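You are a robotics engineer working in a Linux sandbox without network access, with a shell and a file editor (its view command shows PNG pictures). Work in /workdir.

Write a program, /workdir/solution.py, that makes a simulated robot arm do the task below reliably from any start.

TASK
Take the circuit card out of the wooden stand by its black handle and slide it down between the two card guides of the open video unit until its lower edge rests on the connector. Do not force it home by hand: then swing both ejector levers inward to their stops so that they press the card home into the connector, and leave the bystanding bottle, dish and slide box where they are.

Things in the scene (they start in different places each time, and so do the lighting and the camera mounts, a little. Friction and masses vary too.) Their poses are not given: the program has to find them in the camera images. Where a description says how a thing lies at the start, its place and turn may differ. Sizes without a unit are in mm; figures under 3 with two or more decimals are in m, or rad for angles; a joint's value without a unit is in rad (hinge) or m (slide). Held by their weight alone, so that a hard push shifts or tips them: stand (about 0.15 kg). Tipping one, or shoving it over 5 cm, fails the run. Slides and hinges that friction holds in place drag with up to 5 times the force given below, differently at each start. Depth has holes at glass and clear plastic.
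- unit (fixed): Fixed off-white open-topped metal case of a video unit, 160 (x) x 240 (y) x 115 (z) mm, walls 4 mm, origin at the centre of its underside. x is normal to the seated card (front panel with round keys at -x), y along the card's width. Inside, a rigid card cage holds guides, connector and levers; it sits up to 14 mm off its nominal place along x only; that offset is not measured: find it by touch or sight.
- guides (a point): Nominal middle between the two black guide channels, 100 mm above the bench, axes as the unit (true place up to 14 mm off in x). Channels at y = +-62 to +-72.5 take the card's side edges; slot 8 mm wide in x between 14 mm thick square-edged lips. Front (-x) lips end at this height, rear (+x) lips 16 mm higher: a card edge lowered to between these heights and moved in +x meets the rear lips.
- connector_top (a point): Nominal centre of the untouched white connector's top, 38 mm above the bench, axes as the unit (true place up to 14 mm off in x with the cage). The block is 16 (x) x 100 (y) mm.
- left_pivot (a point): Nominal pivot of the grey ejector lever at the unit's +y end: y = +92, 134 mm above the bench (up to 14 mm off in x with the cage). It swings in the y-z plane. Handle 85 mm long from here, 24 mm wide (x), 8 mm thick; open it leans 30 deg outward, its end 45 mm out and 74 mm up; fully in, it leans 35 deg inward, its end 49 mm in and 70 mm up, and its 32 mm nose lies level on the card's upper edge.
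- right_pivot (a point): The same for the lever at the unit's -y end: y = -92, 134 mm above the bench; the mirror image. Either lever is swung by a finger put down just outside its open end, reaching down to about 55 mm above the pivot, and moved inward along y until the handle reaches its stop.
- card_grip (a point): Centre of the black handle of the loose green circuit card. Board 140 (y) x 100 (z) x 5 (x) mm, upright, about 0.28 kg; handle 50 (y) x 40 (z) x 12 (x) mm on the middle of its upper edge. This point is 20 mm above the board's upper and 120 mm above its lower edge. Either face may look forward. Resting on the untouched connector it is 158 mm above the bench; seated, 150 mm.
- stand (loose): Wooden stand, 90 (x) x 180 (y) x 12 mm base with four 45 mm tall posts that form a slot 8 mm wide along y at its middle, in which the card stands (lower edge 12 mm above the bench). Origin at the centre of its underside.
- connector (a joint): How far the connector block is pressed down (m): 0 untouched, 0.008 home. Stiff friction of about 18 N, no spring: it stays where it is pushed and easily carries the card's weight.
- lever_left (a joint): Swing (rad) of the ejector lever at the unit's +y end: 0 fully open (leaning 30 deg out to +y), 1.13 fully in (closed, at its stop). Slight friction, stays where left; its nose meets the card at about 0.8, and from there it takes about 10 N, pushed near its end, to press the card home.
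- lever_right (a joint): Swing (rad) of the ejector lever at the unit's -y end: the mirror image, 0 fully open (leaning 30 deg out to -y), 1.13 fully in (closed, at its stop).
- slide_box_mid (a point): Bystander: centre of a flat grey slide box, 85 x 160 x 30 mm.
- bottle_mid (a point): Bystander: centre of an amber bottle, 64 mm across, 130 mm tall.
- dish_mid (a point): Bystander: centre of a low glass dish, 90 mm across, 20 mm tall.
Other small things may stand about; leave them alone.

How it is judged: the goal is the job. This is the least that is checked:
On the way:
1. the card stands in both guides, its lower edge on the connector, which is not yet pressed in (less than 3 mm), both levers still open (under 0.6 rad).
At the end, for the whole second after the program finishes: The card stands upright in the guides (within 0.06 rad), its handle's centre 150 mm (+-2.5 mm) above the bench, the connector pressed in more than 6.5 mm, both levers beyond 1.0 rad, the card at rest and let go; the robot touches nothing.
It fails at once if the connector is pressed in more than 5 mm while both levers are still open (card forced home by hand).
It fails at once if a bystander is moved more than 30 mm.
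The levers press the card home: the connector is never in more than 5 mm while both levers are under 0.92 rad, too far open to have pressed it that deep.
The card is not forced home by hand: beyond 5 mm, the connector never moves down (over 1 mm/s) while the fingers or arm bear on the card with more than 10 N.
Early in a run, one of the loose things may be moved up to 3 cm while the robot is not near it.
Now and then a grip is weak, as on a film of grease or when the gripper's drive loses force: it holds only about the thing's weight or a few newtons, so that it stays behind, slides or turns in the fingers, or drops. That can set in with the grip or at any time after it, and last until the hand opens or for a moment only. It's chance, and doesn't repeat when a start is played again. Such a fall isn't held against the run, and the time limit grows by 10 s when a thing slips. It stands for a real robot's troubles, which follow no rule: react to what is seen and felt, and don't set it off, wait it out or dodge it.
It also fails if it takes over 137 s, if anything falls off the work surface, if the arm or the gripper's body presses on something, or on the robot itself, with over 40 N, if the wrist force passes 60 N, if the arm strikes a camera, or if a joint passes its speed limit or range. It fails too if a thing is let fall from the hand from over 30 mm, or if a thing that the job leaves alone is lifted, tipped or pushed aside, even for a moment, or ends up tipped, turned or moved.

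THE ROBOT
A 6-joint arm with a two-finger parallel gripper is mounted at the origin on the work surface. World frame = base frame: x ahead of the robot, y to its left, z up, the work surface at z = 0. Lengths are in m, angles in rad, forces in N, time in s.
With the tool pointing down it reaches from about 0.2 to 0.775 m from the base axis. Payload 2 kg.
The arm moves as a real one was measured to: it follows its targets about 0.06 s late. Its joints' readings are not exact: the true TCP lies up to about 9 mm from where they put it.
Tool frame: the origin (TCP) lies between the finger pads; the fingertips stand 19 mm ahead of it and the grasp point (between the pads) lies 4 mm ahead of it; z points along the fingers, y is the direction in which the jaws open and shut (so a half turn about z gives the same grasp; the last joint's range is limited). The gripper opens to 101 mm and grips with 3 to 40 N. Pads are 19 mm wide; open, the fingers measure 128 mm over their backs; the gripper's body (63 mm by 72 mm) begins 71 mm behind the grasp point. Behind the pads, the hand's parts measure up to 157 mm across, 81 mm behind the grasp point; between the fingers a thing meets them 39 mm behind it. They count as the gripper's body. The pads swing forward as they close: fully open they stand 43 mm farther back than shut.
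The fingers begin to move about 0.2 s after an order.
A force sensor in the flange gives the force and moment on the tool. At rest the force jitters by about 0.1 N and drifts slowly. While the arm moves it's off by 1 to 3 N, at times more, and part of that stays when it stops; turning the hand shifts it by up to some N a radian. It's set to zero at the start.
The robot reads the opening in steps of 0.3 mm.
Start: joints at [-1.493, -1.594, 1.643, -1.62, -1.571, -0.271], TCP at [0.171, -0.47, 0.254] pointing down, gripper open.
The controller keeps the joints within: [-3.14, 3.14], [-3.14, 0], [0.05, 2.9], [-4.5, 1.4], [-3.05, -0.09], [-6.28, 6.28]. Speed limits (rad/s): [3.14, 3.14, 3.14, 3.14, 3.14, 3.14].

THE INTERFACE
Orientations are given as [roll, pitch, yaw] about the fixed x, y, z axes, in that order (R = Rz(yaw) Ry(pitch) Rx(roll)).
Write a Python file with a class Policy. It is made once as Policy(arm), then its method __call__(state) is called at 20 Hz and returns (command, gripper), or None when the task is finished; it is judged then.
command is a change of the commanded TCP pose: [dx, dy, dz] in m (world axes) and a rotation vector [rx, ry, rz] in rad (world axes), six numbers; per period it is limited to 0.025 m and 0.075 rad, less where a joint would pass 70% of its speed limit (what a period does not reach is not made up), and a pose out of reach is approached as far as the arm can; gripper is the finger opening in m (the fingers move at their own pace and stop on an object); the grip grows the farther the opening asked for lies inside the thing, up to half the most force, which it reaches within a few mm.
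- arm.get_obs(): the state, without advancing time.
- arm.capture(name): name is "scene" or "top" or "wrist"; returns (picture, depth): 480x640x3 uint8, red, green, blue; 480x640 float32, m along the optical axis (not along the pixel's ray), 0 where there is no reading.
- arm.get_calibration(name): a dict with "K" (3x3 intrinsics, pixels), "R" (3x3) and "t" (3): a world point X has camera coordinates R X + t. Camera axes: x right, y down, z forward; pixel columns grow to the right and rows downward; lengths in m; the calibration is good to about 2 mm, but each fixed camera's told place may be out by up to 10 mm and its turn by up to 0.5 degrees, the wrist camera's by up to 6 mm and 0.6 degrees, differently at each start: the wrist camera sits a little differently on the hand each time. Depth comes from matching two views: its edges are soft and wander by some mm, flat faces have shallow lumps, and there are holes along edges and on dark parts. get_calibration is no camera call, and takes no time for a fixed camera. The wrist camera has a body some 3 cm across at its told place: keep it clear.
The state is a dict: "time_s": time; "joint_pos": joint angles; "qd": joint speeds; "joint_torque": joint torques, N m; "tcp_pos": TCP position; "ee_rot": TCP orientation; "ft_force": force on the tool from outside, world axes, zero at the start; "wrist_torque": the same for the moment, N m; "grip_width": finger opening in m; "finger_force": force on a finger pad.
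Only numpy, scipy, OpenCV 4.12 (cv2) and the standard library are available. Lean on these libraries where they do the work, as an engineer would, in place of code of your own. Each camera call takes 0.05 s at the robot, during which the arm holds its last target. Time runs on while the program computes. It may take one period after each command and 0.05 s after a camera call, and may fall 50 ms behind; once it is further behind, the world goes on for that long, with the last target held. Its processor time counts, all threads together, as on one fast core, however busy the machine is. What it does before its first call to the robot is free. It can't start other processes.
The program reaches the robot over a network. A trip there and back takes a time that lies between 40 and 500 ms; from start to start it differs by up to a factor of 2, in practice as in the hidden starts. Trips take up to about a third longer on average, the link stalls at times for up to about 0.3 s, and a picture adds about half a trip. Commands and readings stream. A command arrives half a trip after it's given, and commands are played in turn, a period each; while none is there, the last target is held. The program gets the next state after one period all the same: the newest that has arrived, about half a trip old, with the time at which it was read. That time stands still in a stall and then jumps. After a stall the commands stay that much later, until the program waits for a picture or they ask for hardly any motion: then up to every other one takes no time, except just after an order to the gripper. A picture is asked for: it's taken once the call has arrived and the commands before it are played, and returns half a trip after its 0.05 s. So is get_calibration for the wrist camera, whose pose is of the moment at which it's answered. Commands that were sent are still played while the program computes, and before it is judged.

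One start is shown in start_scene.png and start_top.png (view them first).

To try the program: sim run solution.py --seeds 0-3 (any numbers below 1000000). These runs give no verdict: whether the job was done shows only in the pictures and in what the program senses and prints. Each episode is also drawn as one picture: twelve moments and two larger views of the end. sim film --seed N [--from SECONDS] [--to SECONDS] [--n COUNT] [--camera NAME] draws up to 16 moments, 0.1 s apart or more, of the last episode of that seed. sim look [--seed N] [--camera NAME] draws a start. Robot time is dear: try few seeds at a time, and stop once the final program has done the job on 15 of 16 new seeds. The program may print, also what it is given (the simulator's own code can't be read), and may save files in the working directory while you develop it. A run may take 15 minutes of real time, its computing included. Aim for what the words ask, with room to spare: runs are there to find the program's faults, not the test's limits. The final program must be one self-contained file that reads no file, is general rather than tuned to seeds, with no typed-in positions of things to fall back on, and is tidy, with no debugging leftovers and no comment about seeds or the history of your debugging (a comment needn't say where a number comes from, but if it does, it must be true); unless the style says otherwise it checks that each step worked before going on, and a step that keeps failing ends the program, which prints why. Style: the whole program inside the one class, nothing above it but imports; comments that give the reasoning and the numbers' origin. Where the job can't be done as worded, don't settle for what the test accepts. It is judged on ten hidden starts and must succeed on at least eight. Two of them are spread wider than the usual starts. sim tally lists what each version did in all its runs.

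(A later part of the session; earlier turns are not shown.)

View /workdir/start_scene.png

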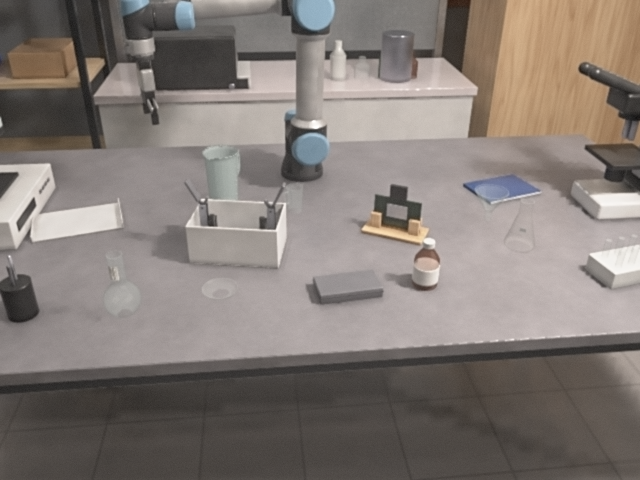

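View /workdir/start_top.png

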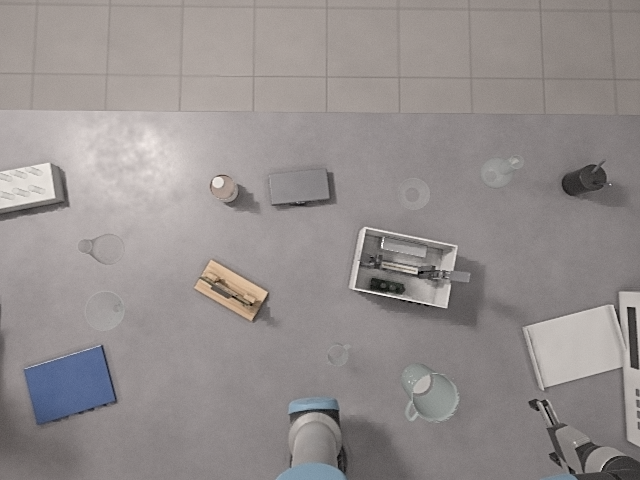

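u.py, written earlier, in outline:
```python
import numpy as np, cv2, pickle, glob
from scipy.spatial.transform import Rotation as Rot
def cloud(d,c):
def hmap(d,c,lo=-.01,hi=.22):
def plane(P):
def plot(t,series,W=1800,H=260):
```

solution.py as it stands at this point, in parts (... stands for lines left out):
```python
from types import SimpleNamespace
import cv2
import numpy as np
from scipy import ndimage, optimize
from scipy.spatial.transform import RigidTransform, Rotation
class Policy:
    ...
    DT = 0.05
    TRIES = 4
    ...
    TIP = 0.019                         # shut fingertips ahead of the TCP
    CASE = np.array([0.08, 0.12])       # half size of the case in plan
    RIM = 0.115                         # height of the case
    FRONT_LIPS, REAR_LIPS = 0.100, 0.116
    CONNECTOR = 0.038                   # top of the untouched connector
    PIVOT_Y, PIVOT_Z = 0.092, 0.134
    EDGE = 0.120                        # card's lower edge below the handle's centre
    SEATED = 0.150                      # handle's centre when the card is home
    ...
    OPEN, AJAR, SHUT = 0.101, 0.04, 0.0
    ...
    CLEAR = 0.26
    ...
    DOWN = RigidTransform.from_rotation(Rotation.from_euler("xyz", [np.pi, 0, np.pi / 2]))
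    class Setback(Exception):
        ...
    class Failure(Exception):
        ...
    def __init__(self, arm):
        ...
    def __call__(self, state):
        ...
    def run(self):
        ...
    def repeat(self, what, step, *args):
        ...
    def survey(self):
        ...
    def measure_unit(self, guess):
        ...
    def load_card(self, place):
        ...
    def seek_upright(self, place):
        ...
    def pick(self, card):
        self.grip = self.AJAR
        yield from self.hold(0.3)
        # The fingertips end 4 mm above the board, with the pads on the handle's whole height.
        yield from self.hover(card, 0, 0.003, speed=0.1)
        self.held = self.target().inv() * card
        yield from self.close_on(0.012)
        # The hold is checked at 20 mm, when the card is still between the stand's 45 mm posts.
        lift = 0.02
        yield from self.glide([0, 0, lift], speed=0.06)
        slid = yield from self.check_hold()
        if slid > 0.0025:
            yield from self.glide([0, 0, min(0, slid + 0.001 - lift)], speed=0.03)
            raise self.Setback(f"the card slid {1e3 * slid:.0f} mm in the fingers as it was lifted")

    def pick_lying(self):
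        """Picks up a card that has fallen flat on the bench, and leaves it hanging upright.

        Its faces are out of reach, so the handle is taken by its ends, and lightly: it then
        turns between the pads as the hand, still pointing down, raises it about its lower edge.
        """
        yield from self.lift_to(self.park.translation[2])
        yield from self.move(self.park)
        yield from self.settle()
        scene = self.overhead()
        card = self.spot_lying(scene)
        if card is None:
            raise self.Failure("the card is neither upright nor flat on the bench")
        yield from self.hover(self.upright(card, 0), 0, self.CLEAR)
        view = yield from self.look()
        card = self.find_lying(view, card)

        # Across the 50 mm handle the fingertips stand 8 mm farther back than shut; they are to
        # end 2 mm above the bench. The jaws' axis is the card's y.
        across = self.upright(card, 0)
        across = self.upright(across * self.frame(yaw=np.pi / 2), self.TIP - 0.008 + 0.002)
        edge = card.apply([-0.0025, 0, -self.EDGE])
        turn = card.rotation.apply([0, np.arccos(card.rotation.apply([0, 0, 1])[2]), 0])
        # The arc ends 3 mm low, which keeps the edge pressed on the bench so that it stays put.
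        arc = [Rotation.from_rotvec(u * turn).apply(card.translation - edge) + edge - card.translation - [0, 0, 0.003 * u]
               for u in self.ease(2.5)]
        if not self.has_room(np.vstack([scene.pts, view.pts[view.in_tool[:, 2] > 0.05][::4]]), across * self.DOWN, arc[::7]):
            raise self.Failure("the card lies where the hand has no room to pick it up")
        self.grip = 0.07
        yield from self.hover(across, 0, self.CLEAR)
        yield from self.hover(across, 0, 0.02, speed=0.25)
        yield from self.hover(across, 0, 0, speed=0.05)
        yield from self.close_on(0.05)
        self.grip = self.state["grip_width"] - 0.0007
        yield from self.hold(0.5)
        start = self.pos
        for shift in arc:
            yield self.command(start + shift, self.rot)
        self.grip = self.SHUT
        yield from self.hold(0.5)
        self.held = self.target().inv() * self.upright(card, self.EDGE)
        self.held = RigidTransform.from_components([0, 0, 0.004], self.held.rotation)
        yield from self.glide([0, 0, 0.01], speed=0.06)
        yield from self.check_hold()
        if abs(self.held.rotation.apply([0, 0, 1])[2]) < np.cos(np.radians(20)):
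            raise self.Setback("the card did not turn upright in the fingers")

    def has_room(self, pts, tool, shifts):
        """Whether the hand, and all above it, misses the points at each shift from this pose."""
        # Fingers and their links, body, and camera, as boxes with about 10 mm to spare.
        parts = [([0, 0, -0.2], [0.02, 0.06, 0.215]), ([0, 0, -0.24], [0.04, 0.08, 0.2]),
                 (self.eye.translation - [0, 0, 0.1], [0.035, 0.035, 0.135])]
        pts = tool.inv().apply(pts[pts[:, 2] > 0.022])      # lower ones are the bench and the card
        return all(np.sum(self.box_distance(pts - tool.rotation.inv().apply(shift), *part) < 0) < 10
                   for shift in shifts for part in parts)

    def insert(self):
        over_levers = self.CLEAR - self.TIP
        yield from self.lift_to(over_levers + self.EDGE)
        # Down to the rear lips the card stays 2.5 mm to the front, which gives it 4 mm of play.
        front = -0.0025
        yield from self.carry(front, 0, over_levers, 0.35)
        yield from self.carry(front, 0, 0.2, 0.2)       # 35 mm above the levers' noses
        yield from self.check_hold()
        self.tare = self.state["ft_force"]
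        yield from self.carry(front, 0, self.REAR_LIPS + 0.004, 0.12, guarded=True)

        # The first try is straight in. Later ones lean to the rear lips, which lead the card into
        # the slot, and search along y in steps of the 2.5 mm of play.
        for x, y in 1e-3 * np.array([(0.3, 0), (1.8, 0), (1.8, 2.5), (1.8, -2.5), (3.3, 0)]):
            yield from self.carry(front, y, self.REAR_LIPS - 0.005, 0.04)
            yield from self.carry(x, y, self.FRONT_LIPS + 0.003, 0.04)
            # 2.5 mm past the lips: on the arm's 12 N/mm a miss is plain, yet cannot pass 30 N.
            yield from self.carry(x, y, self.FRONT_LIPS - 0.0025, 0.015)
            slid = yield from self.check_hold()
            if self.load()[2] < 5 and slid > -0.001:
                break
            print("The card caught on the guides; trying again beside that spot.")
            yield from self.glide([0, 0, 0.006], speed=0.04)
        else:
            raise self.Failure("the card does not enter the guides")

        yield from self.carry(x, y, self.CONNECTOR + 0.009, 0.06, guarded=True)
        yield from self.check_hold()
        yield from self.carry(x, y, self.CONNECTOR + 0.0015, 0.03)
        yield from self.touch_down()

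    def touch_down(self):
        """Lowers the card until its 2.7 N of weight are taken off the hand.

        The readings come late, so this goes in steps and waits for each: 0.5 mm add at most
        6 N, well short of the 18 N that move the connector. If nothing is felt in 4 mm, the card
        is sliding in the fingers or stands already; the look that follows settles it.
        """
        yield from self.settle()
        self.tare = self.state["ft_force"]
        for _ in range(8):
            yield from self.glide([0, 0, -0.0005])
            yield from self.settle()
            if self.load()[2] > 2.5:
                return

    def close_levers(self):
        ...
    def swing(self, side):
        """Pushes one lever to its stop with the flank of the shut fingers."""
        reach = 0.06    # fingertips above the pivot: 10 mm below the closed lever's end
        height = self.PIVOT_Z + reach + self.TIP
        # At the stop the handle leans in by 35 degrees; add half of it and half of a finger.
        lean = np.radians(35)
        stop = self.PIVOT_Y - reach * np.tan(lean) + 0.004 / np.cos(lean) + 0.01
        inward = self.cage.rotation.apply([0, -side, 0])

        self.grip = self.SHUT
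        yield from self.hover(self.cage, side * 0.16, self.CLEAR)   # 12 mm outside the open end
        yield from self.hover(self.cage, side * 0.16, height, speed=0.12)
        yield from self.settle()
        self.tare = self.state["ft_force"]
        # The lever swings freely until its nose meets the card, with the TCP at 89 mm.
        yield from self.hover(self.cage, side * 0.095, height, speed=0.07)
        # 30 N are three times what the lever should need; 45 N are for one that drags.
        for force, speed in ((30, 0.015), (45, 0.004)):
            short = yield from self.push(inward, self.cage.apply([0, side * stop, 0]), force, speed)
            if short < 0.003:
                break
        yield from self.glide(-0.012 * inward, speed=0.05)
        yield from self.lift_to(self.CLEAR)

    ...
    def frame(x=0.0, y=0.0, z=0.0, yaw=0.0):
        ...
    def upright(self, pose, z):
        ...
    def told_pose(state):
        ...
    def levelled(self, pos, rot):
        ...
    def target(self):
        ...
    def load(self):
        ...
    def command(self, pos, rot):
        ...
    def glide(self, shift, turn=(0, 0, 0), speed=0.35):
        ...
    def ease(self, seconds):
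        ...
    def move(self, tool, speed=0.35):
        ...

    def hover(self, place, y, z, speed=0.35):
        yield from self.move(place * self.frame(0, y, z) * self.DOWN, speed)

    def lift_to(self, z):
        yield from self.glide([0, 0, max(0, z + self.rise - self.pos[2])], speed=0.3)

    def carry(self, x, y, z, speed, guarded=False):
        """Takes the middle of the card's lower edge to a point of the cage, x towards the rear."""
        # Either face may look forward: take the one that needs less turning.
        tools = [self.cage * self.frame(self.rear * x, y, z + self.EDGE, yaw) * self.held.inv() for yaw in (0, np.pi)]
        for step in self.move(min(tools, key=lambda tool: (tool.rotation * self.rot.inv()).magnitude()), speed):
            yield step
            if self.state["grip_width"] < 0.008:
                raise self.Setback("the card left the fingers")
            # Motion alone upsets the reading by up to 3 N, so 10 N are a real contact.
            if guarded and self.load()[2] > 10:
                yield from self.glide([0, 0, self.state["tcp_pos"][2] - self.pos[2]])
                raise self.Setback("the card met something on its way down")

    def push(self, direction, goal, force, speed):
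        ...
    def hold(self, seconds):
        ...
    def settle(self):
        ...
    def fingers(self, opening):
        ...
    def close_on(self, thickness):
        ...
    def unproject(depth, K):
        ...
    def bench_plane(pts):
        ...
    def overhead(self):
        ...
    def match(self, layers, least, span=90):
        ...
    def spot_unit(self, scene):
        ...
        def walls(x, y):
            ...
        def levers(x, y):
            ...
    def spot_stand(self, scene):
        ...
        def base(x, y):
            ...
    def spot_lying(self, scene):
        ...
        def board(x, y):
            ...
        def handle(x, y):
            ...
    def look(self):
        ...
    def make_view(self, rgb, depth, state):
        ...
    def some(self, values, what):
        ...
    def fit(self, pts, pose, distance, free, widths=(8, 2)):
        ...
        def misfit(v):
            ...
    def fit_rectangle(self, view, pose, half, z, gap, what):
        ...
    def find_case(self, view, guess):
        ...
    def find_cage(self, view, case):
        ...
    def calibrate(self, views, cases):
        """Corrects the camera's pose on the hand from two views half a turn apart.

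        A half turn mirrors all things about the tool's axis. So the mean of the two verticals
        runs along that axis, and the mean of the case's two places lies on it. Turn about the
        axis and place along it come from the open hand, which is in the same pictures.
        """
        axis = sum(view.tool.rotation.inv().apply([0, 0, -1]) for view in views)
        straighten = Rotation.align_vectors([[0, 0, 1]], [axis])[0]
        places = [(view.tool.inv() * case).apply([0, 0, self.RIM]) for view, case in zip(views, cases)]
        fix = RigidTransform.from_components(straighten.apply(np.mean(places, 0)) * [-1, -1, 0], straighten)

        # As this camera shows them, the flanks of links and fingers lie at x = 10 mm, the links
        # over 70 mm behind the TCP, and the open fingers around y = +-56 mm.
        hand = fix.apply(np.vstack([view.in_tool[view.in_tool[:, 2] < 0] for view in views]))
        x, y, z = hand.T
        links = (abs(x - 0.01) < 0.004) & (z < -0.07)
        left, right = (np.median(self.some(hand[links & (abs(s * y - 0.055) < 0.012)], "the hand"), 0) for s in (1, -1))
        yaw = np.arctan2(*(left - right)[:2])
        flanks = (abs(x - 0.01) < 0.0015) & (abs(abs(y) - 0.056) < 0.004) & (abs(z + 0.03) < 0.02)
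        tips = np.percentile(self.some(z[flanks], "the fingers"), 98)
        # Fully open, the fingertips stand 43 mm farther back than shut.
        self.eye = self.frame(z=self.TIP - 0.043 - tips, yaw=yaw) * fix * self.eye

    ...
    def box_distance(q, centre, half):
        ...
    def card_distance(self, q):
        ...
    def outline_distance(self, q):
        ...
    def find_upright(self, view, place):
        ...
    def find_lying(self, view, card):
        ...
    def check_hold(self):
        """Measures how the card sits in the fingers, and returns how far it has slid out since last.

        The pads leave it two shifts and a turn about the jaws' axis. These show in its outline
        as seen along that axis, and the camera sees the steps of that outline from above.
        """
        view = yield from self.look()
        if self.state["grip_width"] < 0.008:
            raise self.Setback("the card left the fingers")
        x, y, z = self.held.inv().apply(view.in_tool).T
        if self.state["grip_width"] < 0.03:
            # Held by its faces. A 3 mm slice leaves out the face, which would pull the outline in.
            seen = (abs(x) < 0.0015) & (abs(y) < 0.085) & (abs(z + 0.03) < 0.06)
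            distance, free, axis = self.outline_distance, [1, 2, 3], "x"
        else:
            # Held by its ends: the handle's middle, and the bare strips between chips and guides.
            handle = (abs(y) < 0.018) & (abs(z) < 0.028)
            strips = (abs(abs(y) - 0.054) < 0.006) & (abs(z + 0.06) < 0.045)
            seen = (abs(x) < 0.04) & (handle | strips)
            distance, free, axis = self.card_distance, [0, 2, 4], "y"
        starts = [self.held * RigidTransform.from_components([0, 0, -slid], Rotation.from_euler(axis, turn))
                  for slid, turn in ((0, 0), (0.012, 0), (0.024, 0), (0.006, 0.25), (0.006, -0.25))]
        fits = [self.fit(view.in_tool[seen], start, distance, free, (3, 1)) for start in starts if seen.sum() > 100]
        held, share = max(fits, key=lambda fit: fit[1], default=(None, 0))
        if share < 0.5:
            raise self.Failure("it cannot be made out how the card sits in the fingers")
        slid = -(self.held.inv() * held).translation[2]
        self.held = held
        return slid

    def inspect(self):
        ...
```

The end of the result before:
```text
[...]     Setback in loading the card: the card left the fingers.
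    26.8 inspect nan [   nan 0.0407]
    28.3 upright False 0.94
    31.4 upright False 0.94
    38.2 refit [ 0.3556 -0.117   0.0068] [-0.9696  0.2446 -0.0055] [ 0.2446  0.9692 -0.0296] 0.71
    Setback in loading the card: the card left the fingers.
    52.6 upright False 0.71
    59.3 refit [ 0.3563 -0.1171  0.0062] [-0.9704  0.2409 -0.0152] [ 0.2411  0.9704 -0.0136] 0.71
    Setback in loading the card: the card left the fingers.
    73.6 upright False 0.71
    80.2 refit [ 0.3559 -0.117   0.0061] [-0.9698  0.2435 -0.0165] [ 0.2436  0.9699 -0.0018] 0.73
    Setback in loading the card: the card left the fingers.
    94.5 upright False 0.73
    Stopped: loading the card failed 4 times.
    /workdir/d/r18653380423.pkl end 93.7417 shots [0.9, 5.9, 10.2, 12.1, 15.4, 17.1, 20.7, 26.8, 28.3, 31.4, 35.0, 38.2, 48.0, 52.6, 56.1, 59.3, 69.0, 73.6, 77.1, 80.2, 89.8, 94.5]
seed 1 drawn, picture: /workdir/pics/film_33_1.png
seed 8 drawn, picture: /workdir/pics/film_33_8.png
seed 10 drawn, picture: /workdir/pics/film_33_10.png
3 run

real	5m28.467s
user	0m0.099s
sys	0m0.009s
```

```bash
cd /workdir; python3 -c "
from u import *
logplot('d/r18653819980.pkl',38,46)
L=pickle.load(open('d/r18653819980.pkl','rb'))['log']
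for l in L:
  if 39.5<l[0]['time_s']<43: print('%.2f %.4f cmd %.4f ff %.1f'%(l[0]['time_s'],l[0]['grip_width'],l[2],l[0]['finger_force']),l[0]['ft_force'].round(1),l[0]['tcp_pos'][2].round(4))
"; sim film --seed 8 --from 43 --to 51 --n 12 --camera wrist
```

```text
39.51 0.0700 cmd 0.0700 ff 0.0 [0.6 6.2 0.3] 0.0476
39.56 0.0700 cmd 0.0700 ff 0.0 [0.1 5.9 0.1] 0.0422
39.61 0.0700 cmd 0.0700 ff 0.0 [1.4 6.6 0.1] 0.0381
39.66 0.0700 cmd 0.0700 ff 0.0 [ 0.5  6.4 -0.5] 0.0355
39.72 0.0700 cmd 0.0700 ff 0.0 [0.2 6.9 0.3] 0.0343
39.77 0.0700 cmd 0.0700 ff 0.0 [0.6 6.9 0.8] 0.0338
39.81 0.0700 cmd 0.0700 ff 0.0 [0.5 7.  1. ] 0.0332
39.85 0.0700 cmd 0.0700 ff 0.0 [-0.3  6.6  0.5] 0.0321
39.85 0.0700 cmd 0.0700 ff 0.0 [-0.3  6.6  0.5] 0.0321
39.96 0.0700 cmd 0.0700 ff 0.0 [0.4 5.8 0.4] 0.0281
40.02 0.0700 cmd 0.0000 ff 0.0 [ 0.5  6.2 -0.6] 0.0254
40.07 0.0700 cmd 0.0000 ff 0.0 [0.4 5.8 0.1] 0.0232
40.10 0.0700 cmd 0.0000 ff 0.0 [ 0.   6.1 -0.4] 0.0218
40.16 0.0700 cmd 0.0000 ff 0.0 [0.5 7.3 1.2] 0.02
40.21 0.0700 cmd 0.0000 ff 0.0 [-0.2  7.2  0.8] 0.0182
40.26 0.0700 cmd 0.0000 ff 0.0 [0.3 7.1 0.9] 0.0166
40.31 0.0700 cmd 0.0000 ff 0.0 [0.6 6.7 0.2] 0.0153
40.34 0.0700 cmd 0.0000 ff 0.0 [0.4 6.6 0.3] 0.0148
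40.41 0.0700 cmd 0.0000 ff 0.0 [0.2 6.5 0.6] 0.0144
40.46 0.0700 cmd 0.0000 ff 0.0 [0.5 6.5 0.6] 0.0143
40.49 0.0700 cmd 0.0000 ff 0.0 [0.2 6.8 0.4] 0.0144
40.56 0.0689 cmd 0.0512 ff 0.0 [0.5 6.4 0.3] 0.0144
40.94 0.0519 cmd 0.0512 ff 12.1 [-9.6  8.7 24.5] 0.0151
40.99 0.0519 cmd 0.0512 ff 12.1 [-9.5  9.  24.2] 0.0151
41.04 0.0519 cmd 0.0512 ff 12.1 [-9.7  8.8 24.5] 0.0151
41.08 0.0519 cmd 0.0512 ff 12.1 [-9.9  8.7 24.4] 0.0151
41.12 0.0519 cmd 0.0512 ff 12.1 [-9.4  8.7 24.2] 0.0151
41.18 0.0519 cmd 0.0512 ff 12.1 [-9.5  8.8 24.3] 0.0152
41.23 0.0519 cmd 0.0512 ff 12.1 [-9.5  8.8 24.4] 0.0152
41.28 0.0519 cmd 0.0512 ff 12.1 [-9.4  8.8 24.5] 0.0152
41.34 0.0519 cmd 0.0512 ff 12.1 [-9.4  8.7 24.5] 0.0151
41.38 0.0519 cmd 0.0512 ff 12.1 [-9.8  8.6 24.4] 0.0152
41.43 0.0519 cmd 0.0512 ff 12.1 [-9.8  9.1 24.1] 0.0152
41.48 0.0519 cmd 0.0512 ff 12.1 [-9.7  8.6 24.5] 0.0151
41.52 0.0519 cmd 0.0512 ff 12.1 [-9.7  8.8 24.2] 0.0151
41.59 0.0519 cmd 0.0512 ff 12.1 [-9.6  8.7 24.2] 0.0151
41.63 0.0519 cmd 0.0512 ff 12.1 [-9.2  8.7 24.3] 0.0151
41.68 0.0519 cmd 0.0512 ff 12.1 [-9.6  8.9 24.6] 0.0152
41.74 0.0517 cmd 0.0512 ff 13.3 [-9.1  7.8 26.6] 0.0152
41.79 0.0517 cmd 0.0512 ff 4.4 [-3.   8.6  9.4] 0.0153
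41.84 0.0514 cmd 0.0512 ff 0.0 [ 0.4  6.5 -0.6] 0.0156
41.84 0.0514 cmd 0.0512 ff 0.0 [ 0.4  6.5 -0.6] 0.0156
41.88 0.0514 cmd 0.0512 ff 0.0 [ 0.5  6.  -0.3] 0.0162
41.98 0.0514 cmd 0.0512 ff 0.0 [0.8 6.6 0.1] 0.0188
42.04 0.0514 cmd 0.0512 ff 0.0 [ 0.3  7.  -0.2] 0.0216
42.09 0.0514 cmd 0.0512 ff 0.0 [ 0.1  6.1 -0.3] 0.0241
42.14 0.0514 cmd 0.0512 ff 0.1 [-0.4  6.2 -0.1] 0.0269
42.17 0.0514 cmd 0.0512 ff 0.0 [0.4 6.1 0. ] 0.0289
42.23 0.0514 cmd 0.0512 ff 0.0 [-0.1  6.   0.2] 0.0323
42.28 0.0514 cmd 0.0512 ff 0.0 [1.3 5.9 0.6] 0.0364
42.33 0.0514 cmd 0.0512 ff 0.0 [1.3 6.5 0. ] 0.0396
42.38 0.0514 cmd 0.0512 ff 0.0 [0.5 6.5 0. ] 0.0436
42.44 0.0514 cmd 0.0512 ff 0.0 [-0.1  6.  -0.2] 0.0492
42.49 0.0514 cmd 0.0512 ff 0.0 [ 0.7  5.5 -0.8] 0.0536
42.54 0.0514 cmd 0.0512 ff 0.0 [0.4 7.4 0.6] 0.0581
42.59 0.0514 cmd 0.0512 ff 0.0 [0.1 7.1 0.3] 0.0626
42.64 0.0514 cmd 0.0512 ff 0.0 [ 0.3  5.9 -0.2] 0.0672
42.69 0.0514 cmd 0.0512 ff 0.0 [ 0.4  5.9 -0.2] 0.0718
42.74 0.0514 cmd 0.0512 ff 0.0 [-0.1  7.   0.7] 0.0764
42.79 0.0514 cmd 0.0512 ff 0.0 [ 0.4  5.4 -0.9] 0.081
42.84 0.0514 cmd 0.0512 ff 0.0 [ 0.2  6.1 -0.2] 0.0854
42.89 0.0514 cmd 0.0512 ff 0.0 [-0.2  6.8 -0.4] 0.0897
42.94 0.0514 cmd 0.0512 ff 0.0 [-0.1  6.3 -0.1] 0.0938
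42.99 0.0514 cmd 0.0512 ff 0.0 [-0.   5.2 -0.3] 0.0979
picture: /workdir/pics/part_2_8.png
```

View /workdir/pics/part_2_8.png

```bash
cd /workdir; python3 -c "
from u import *
L=pickle.load(open('d/r18666466210.pkl','rb'))['log']
for l in L[::3]:
  if 44<l[0]['time_s']<50: print('%.2f %.4f cmd %.4f ff %.1f'%(l[0]['time_s'],l[0]['grip_width'],l[2],l[0]['finger_force']),l[0]['ft_force'].round(1),l[0]['tcp_pos'][2].round(4))
"
```

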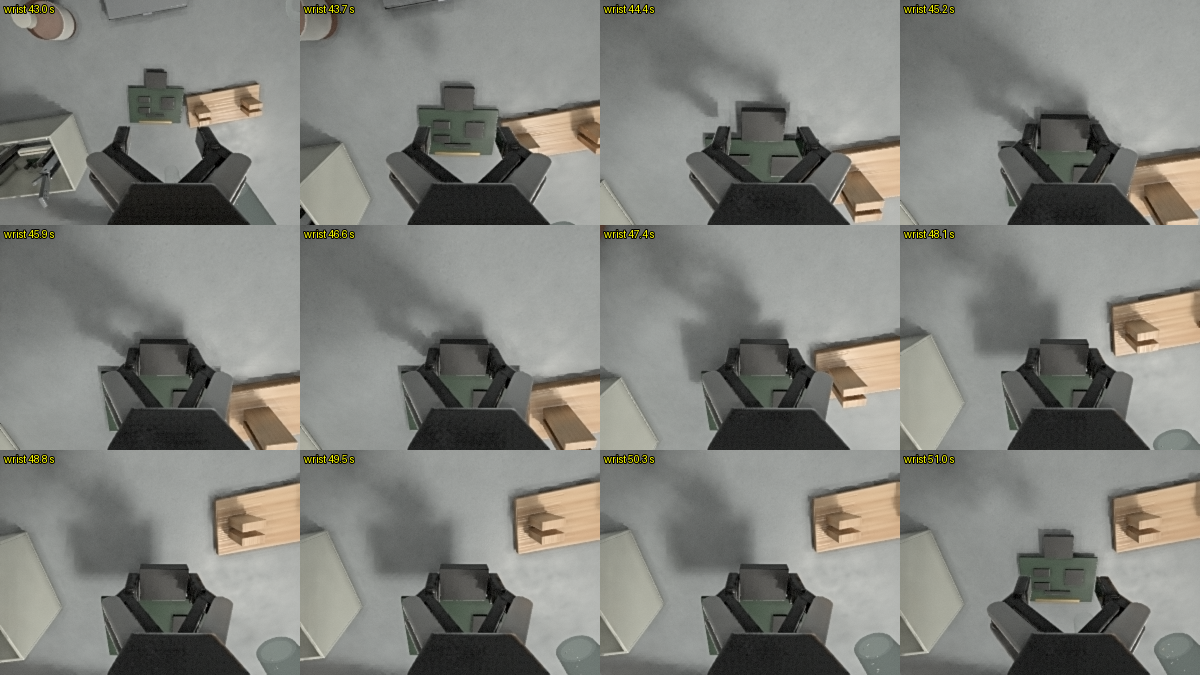

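```text
44.08 0.0700 cmd 0.0700 ff 0.0 [5.  1.8 1.4] 0.0552
44.23 0.0700 cmd 0.0700 ff 0.0 [ 5.8  0.5 -0.8] 0.0385
44.40 0.0700 cmd 0.0000 ff 0.0 [ 6.2  1.1 -0.1] 0.0344
44.55 0.0700 cmd 0.0000 ff 0.0 [ 6.4  0.2 -0.3] 0.0293
44.68 0.0700 cmd 0.0000 ff 0.0 [6.5 0.6 0.9] 0.0228
44.80 0.0700 cmd 0.0000 ff 0.0 [6.  0.3 0.6] 0.0178
45.45 0.0497 cmd 0.0490 ff 20.4 [-3.3  2.7 21.9] 0.0166
45.57 0.0497 cmd 0.0490 ff 20.4 [-2.9  2.4 21.7] 0.0166
45.77 0.0497 cmd 0.0490 ff 20.4 [-2.9  2.8 21.7] 0.0166
45.91 0.0497 cmd 0.0490 ff 20.4 [-2.9  2.8 21.8] 0.0166
46.08 0.0497 cmd 0.0490 ff 20.4 [-3.   2.3 21.7] 0.0166
46.21 0.0497 cmd 0.0490 ff 20.4 [-3.   2.8 22. ] 0.0166
46.38 0.0497 cmd 0.0490 ff 20.4 [-2.9  2.9 21.7] 0.0166
46.52 0.0497 cmd 0.0490 ff 13.9 [ 6.4  0.3 -1.6] 0.0169
46.65 0.0497 cmd 0.0490 ff 13.7 [ 6.2  1.1 -2.6] 0.0195
46.78 0.0497 cmd 0.0490 ff 13.7 [ 5.9  0.5 -3.3] 0.0255
46.97 0.0497 cmd 0.0490 ff 13.7 [ 5.5  1.4 -3.6] 0.0373
47.12 0.0497 cmd 0.0490 ff 13.7 [ 6.6  0.8 -1.5] 0.0499
47.27 0.0497 cmd 0.0490 ff 13.7 [ 5.8  0.5 -3.8] 0.063
47.42 0.0497 cmd 0.0490 ff 13.7 [ 6.2  0.9 -2.4] 0.0759
47.55 0.0497 cmd 0.0490 ff 13.7 [ 5.6  0.8 -3.7] 0.0857
47.70 0.0497 cmd 0.0490 ff 13.7 [ 6.3  0.7 -3.2] 0.0978
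47.88 0.0497 cmd 0.0490 ff 13.7 [ 6.3  1.4 -2.7] 0.1096
48.02 0.0497 cmd 0.0490 ff 13.7 [ 6.3 -0.5 -3. ] 0.117
48.17 0.0497 cmd 0.0490 ff 13.7 [ 6.2 -0.4 -2.2] 0.1226
48.33 0.0497 cmd 0.0490 ff 13.7 [ 5.4  0.3 -2.6] 0.1264
48.44 0.0497 cmd 0.0000 ff 13.7 [ 6.3 -0.  -2.4] 0.1277
48.57 0.0497 cmd 0.0000 ff 13.7 [ 5.7  0.6 -2.9] 0.1284
48.77 0.0497 cmd 0.0000 ff 13.7 [ 5.8  0.4 -2.5] 0.1286
48.89 0.0497 cmd 0.0000 ff 13.7 [ 5.2  0.2 -3. ] 0.1285
49.07 0.0497 cmd 0.0000 ff 13.7 [ 5.8 -0.1 -2.6] 0.1285
49.21 0.0494 cmd 0.0000 ff 22.8 [ 5.7 -0.1 -2.8] 0.1285
49.34 0.0494 cmd 0.0694 ff 22.8 [ 5.7 -0.1 -2.8] 0.1285
```

```bash
cd /workdir; python3 - <<'E'
s=open('solution.py').read()
def rep(a,b):
    global s
    assert s.count(a)==1,a
    s=s.replace(a,b)
rep('''        tips = np.percentile(self.some(z[flanks], "the fingers"), 98)
''','''        # Touching the bench shows the tips to lie 4.5 mm beyond the end of the flat flank.
        tips = np.percentile(self.some(z[flanks], "the fingers"), 98) + 0.0045
''')
rep('''        # The fingertips end 4 mm above the board, with the pads on the handle's whole height.
        yield from self.hover(card, 0, 0.003, speed=0.1)''','''        # The fingertips end 2 mm above the board, with the pads on most of the handle's height.
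        yield from self.hover(card, 0, 0.001, speed=0.1)''')
rep('''        slid = yield from self.check_hold()
        if slid > 0.0025:''','''        slid = -min((yield from self.check_hold()))
        if slid > 0.0025:''')
rep("reach = 0.06    # fingertips above the pivot: 10 mm below the closed lever's end","reach = 0.057   # fingertips above the pivot: 13 mm below the closed lever's end")
rep("0.004 / np.cos(lean) + 0.01\n","0.004 / np.cos(lean) + 0.0095\n")
rep('''        # The lever swings freely until its nose meets the card, with the TCP at 89 mm.
        yield from self.hover(self.cage, side * 0.095''','''        # The lever swings freely until its nose meets the card, with the TCP at 89 mm.
        yield from self.hover(self.cage, side * 0.094''')
rep("            if short < 0.003:\n","            if short < 0.001:\n")
a=s.index('    def insert(self):');b=s.index('    def touch_down(')
s=s[:a]+'''    def insert(self):
        over_levers = self.CLEAR - self.TIP
        yield from self.lift_to(over_levers + self.EDGE)
        yield from self.carry(0, 0, over_levers, 0.35)
        yield from self.carry(0, 0, 0.2, 0.2)       # 35 mm above the levers' noses
        # The first try is straight in. Later ones lean to the rear lips, which lead the card into
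        # the slot, and search along y in steps of the 2.5 mm of play.
        for x, y in 1e-3 * np.array([(0.2, 0), (1.8, 0), (1.8, 2.5), (1.8, -2.5), (3.5, 0)]):
            if (yield from self.slide_in(x, y)):
                return (yield from self.touch_down())
            print("The card caught on its way down; trying again beside that spot.")
            yield from self.lift_to(self.REAR_LIPS + 0.015 + self.EDGE)
        raise self.Failure("the card does not go down the guides")

    def slide_in(self, x, y):
        """Lowers the card through this point of the slot to 1.5 mm above the connector, if it goes."""
        yield from self.check_hold()
        self.tare = self.state["ft_force"]
        # It passes the rear lips 2.5 mm to the front, with 4 mm of play, and then moves to them.
        # It goes only 2.5 mm past the front lips: a miss is plain by then, and as the arm yields
        # 1 mm per 12 N it costs some 30 N at most, however late the readings come.
        for point, speed in (((-0.0025, y, self.REAR_LIPS + 0.004), 0.12), ((-0.0025, y, self.REAR_LIPS - 0.005), 0.04),
                             ((x, y, self.FRONT_LIPS + 0.003), 0.04), ((x, y, self.FRONT_LIPS - 0.0025), 0.015)):
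            if not (yield from self.carry(*point, speed, limit=10)):
                return False
        # A card that is caught by one corner, or weakly held, gives way in the fingers instead.
        if max((yield from self.check_hold())) > 0.0012 or self.load()[2] > 4:
            return False
        if not (yield from self.carry(x, y, self.CONNECTOR + 0.009, 0.06, limit=10)):
            return False
        yield from self.check_hold()    # had it slid unnoticed, the hand would force it home
        return (yield from self.carry(x, y, self.CONNECTOR + 0.0015, 0.03))

'''+s[b:]
a=s.index('    def carry(');b=s.index('    def push(')
s=s[:a]+'''    def carry(self, x, y, z, speed, limit=None):
        """Takes the middle of the card's lower edge to a point of the cage, x towards the rear.

        Gives up, returning False, once more than `limit` N push up on the card. Motion alone
        upsets the reading by about 3 N.
        """
        # Either face may look forward: take the one that needs less turning.
        tools = [self.cage * self.frame(self.rear * x, y, z + self.EDGE, yaw) * self.held.inv() for yaw in (0, np.pi)]
        for step in self.move(min(tools, key=lambda tool: (tool.rotation * self.rot.inv()).magnitude()), speed):
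            yield step
            self.check_not_empty()
            if limit and self.load()[2] > limit:
                yield from self.glide([0, 0, self.state["tcp_pos"][2] + 0.002 - self.pos[2]])
                return False
        return True

    def check_not_empty(self):
        if self.state["grip_width"] < 0.008:    # the handle is 12 mm thick
            raise self.Setback("the card left the fingers")

'''+s[b:]
rep('''        view = yield from self.look()
        if self.state["grip_width"] < 0.008:
            raise self.Setback("the card left the fingers")
''','''        view = yield from self.look()
        self.check_not_empty()
''')
rep('''        slid = -(self.held.inv() * held).translation[2]
        self.held = held
        return slid
''','''        corners = (self.held.inv() * held).apply([[0, 0.07, -self.EDGE], [0, -0.07, -self.EDGE]])
        self.held = held
        return corners[:, 2] + self.EDGE
''')
rep("and returns how far it has slid out since last.","and returns how far its lower corners have risen.")
a=s.index("        self.grip = self.state[\"grip_width\"] - 0.0007");b=s.index('    def has_room(')
s=s[:a]+'''        # The grip falls by about 1.3 N per 0.1 mm of opening. Under 6 N the card's weight turns it.
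        for self.grip in np.linspace(0.0495, 0.0499, 5):
            yield from self.hold(0.3)
            yield from self.settle()
            if self.state["finger_force"] < 6:
                break
        start = self.pos
        for shift in arc:
            yield self.command(start + shift, self.rot)
        self.grip = self.SHUT
        yield from self.hold(0.5)
        # It should now stand on the bench, plumb below the pads.
        self.held = self.target().inv() * self.frame(*self.target().translation[:2], self.EDGE) * \\
            RigidTransform.from_rotation(self.upright(card, 0).rotation)
        yield from self.glide([0, 0, 0.01], speed=0.06)
        yield from self.check_hold()
        if abs(self.held.rotation.apply([0, 0, 1])[2]) < np.cos(np.radians(20)):
            yield from self.glide([0, 0, -0.01], speed=0.06)
            for shift in arc[::-1]:
                yield self.command(start + shift + [0, 0, 0.003], self.rot)
            raise self.Setback("the card did not turn upright in the fingers")

'''+s[b:]
open('solution.py','w').write(s)
E
cat solution.py trace.txt drop.txt wrap.txt > dev.py; time sim run dev.py --seeds 1,8,10 > o.txt; cat o.txt
```

```text
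seed 1: ran (87.8 s, 1.83 s of it while the program computed)
  peaks (forces smoothed over 0.04 s; joint_speed as a share of its limit): {'wrist_N': 29.96, 'joint_speed': 0.47}
  printed:
    12.8 upright (array([0.5764, 0.2522, 0.1319]), np.float64(0.218)) 0.84
    14.3 upright (array([0.5774, 0.2519, 0.1318]), np.float64(0.228)) 0.92
    17.4 hold [ 0.     -0.1215 -0.3   ] [0.8867 0.     1.3043] 0.5 share 0.93 None
    Setback in loading the card: the card left the fingers.
    22.9 inspect nan [   nan 0.0251]
    24.2 upright False 0.93
    27.3 upright False 0.93
    36.1 refit [0.3982 0.0215 0.006 ] [-0.9991 -0.0375 -0.0178] [-0.0375  0.9993 -0.0001] 0.72
    47.1 hold [ 6.9705  0.     -0.5881] [-7.7619  0.     11.1351] 7.1 share 0.96 None
    50.9 hold [-0.9424 -0.     -5.5664] [-7.0903  0.     16.6645] 6.6 share 0.98 None
    53.9 hold [-0.1009 -0.     -0.0677] [-7.0526  0.     16.7283] 6.5 share 0.97 [-0.7  1.2 -0.7]
    56.0 hold [0.0332 0.     0.0239] [-7.034   0.     16.7021] 6.6 share 0.96 [-0.1  1.1 -0.4]
    59.1 touch 0.0020 [-0.2  1.5  3.7]
    63.1 inspect 0.1579 [   nan 0.0235]
    73.1 push -0.0021 [ 10.2 -26.2  -6.4]
    83.8 push -0.0025 [-10.7  27.4   8.2]
    86.3 inspect 0.1502 [1.1329 1.1099]
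    Done: the card is home and both levers are at their stops.
    /workdir/d/r18985260936.pkl end 85.8167 shots [0.6, 3.8, 7.8, 9.3, 12.8, 14.3, 17.4, 22.9, 24.2, 27.3, 32.6, 36.1, 47.1, 50.9, 53.9, 56.0, 63.1, 86.3]
seed 8: ran (102.89 s, 1.77 s of it while the program computed)
  peaks (forces smoothed over 0.04 s; joint_speed as a share of its limit): {'wrist_N': 28.61, 'joint_speed': 0.47}
  printed:
    16.2 upright (array([ 0.5133, -0.1606,  0.1318]), np.float64(0.255)) 0.83
    17.9 upright (array([ 0.5138, -0.1604,  0.1319]), np.float64(0.27)) 0.91
    21.7 hold [-0.     -1.1817 -0.2585] [-0.5177  0.      1.2603] 0.3 share 0.95 None
    Setback in loading the card: the card left the fingers.
    27.6 inspect nan [   nan 0.0683]
    28.9 upright False 0.95
    32.3 upright False 0.95
    40.8 refit [0.5964 0.0485 0.0064] [ 0.8946  0.4465 -0.0153] [ 0.4466 -0.8947  0.0027] 0.66
    52.8 hold [-17.7574   0.       2.7845] [ 6.8978 -0.      9.1144] 11.9 share 0.95 None
    57.1 hold [-0.4761 -0.     -0.0321] [ 6.8909 -0.      9.1468] 12.1 share 0.95 None
    60.4 hold [0.3149 0.     0.027 ] [ 6.9313 -0.      9.1281] 12.0 share 0.95 [-0.2 -0.2  0.4]
    62.7 hold [-0.4088 -0.     -0.0413] [ 6.9798 -0.      9.1815] 12.2 share 0.95 [ 0.3  0.1 -0.4]
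    66.8 touch 0.0020 [-0.7 -0.7  5.5]
    71.2 inspect 0.1578 [   nan 0.0718]
    85.3 push -0.0017 [  3.4 -27.3   0.7]
    98.4 push -0.0015 [-2.7 26.8 -5.3]
    101.3 inspect 0.1501 [1.1344 1.1148]
    Done: the card is home and both levers are at their stops.
    /workdir/d/r19008912853.pkl end 100.4583 shots [1.1, 6.5, 10.8, 12.6, 16.2, 17.9, 21.7, 27.6, 28.9, 32.3, 36.4, 40.8, 52.8, 57.1, 60.4, 62.7, 71.2, 101.3]
seed 10: ran (40.73 s, 1.31 s of it while the program computed)
  peaks (forces smoothed over 0.04 s; joint_speed as a share of its limit): {'wrist_N': 4.73, 'joint_speed': 0.44}
  printed:
    15.5 upright (array([ 0.4415, -0.316 ,  0.1315]), np.float64(-0.152)) 0.82
    17.2 upright (array([ 0.4414, -0.3156,  0.1318]), np.float64(-0.203)) 0.92
    20.9 hold [-0.     -1.0863 -0.382 ] [-0.3284 -0.      1.3844] 0.4 share 0.94 None
    Setback in loading the card: the card left the fingers.
    26.9 inspect nan [   nan 0.0424]
    28.5 upright False 0.94
    31.5 upright False 0.94
    39.1 refit [ 0.5626 -0.019   0.0062] [ 0.0431  0.9989 -0.0162] [ 0.9991 -0.0431  0.0035] 0.64
    Stopped: the card lies where the hand has no room to pick it up.
    /workdir/d/r18869789080.pkl end 38.3417 shots [0.9, 6.0, 10.3, 12.2, 15.5, 17.2, 20.9, 26.9, 28.5, 31.5, 35.1, 39.1]
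seed 1 drawn, picture: /workdir/pics/film_36_1.png
seed 8 drawn, picture: /workdir/pics/film_36_8.png
seed 10 drawn, picture: /workdir/pics/film_36_10.png
3 run

real	4m9.076s
user	0m0.078s
sys	0m0.019s
```

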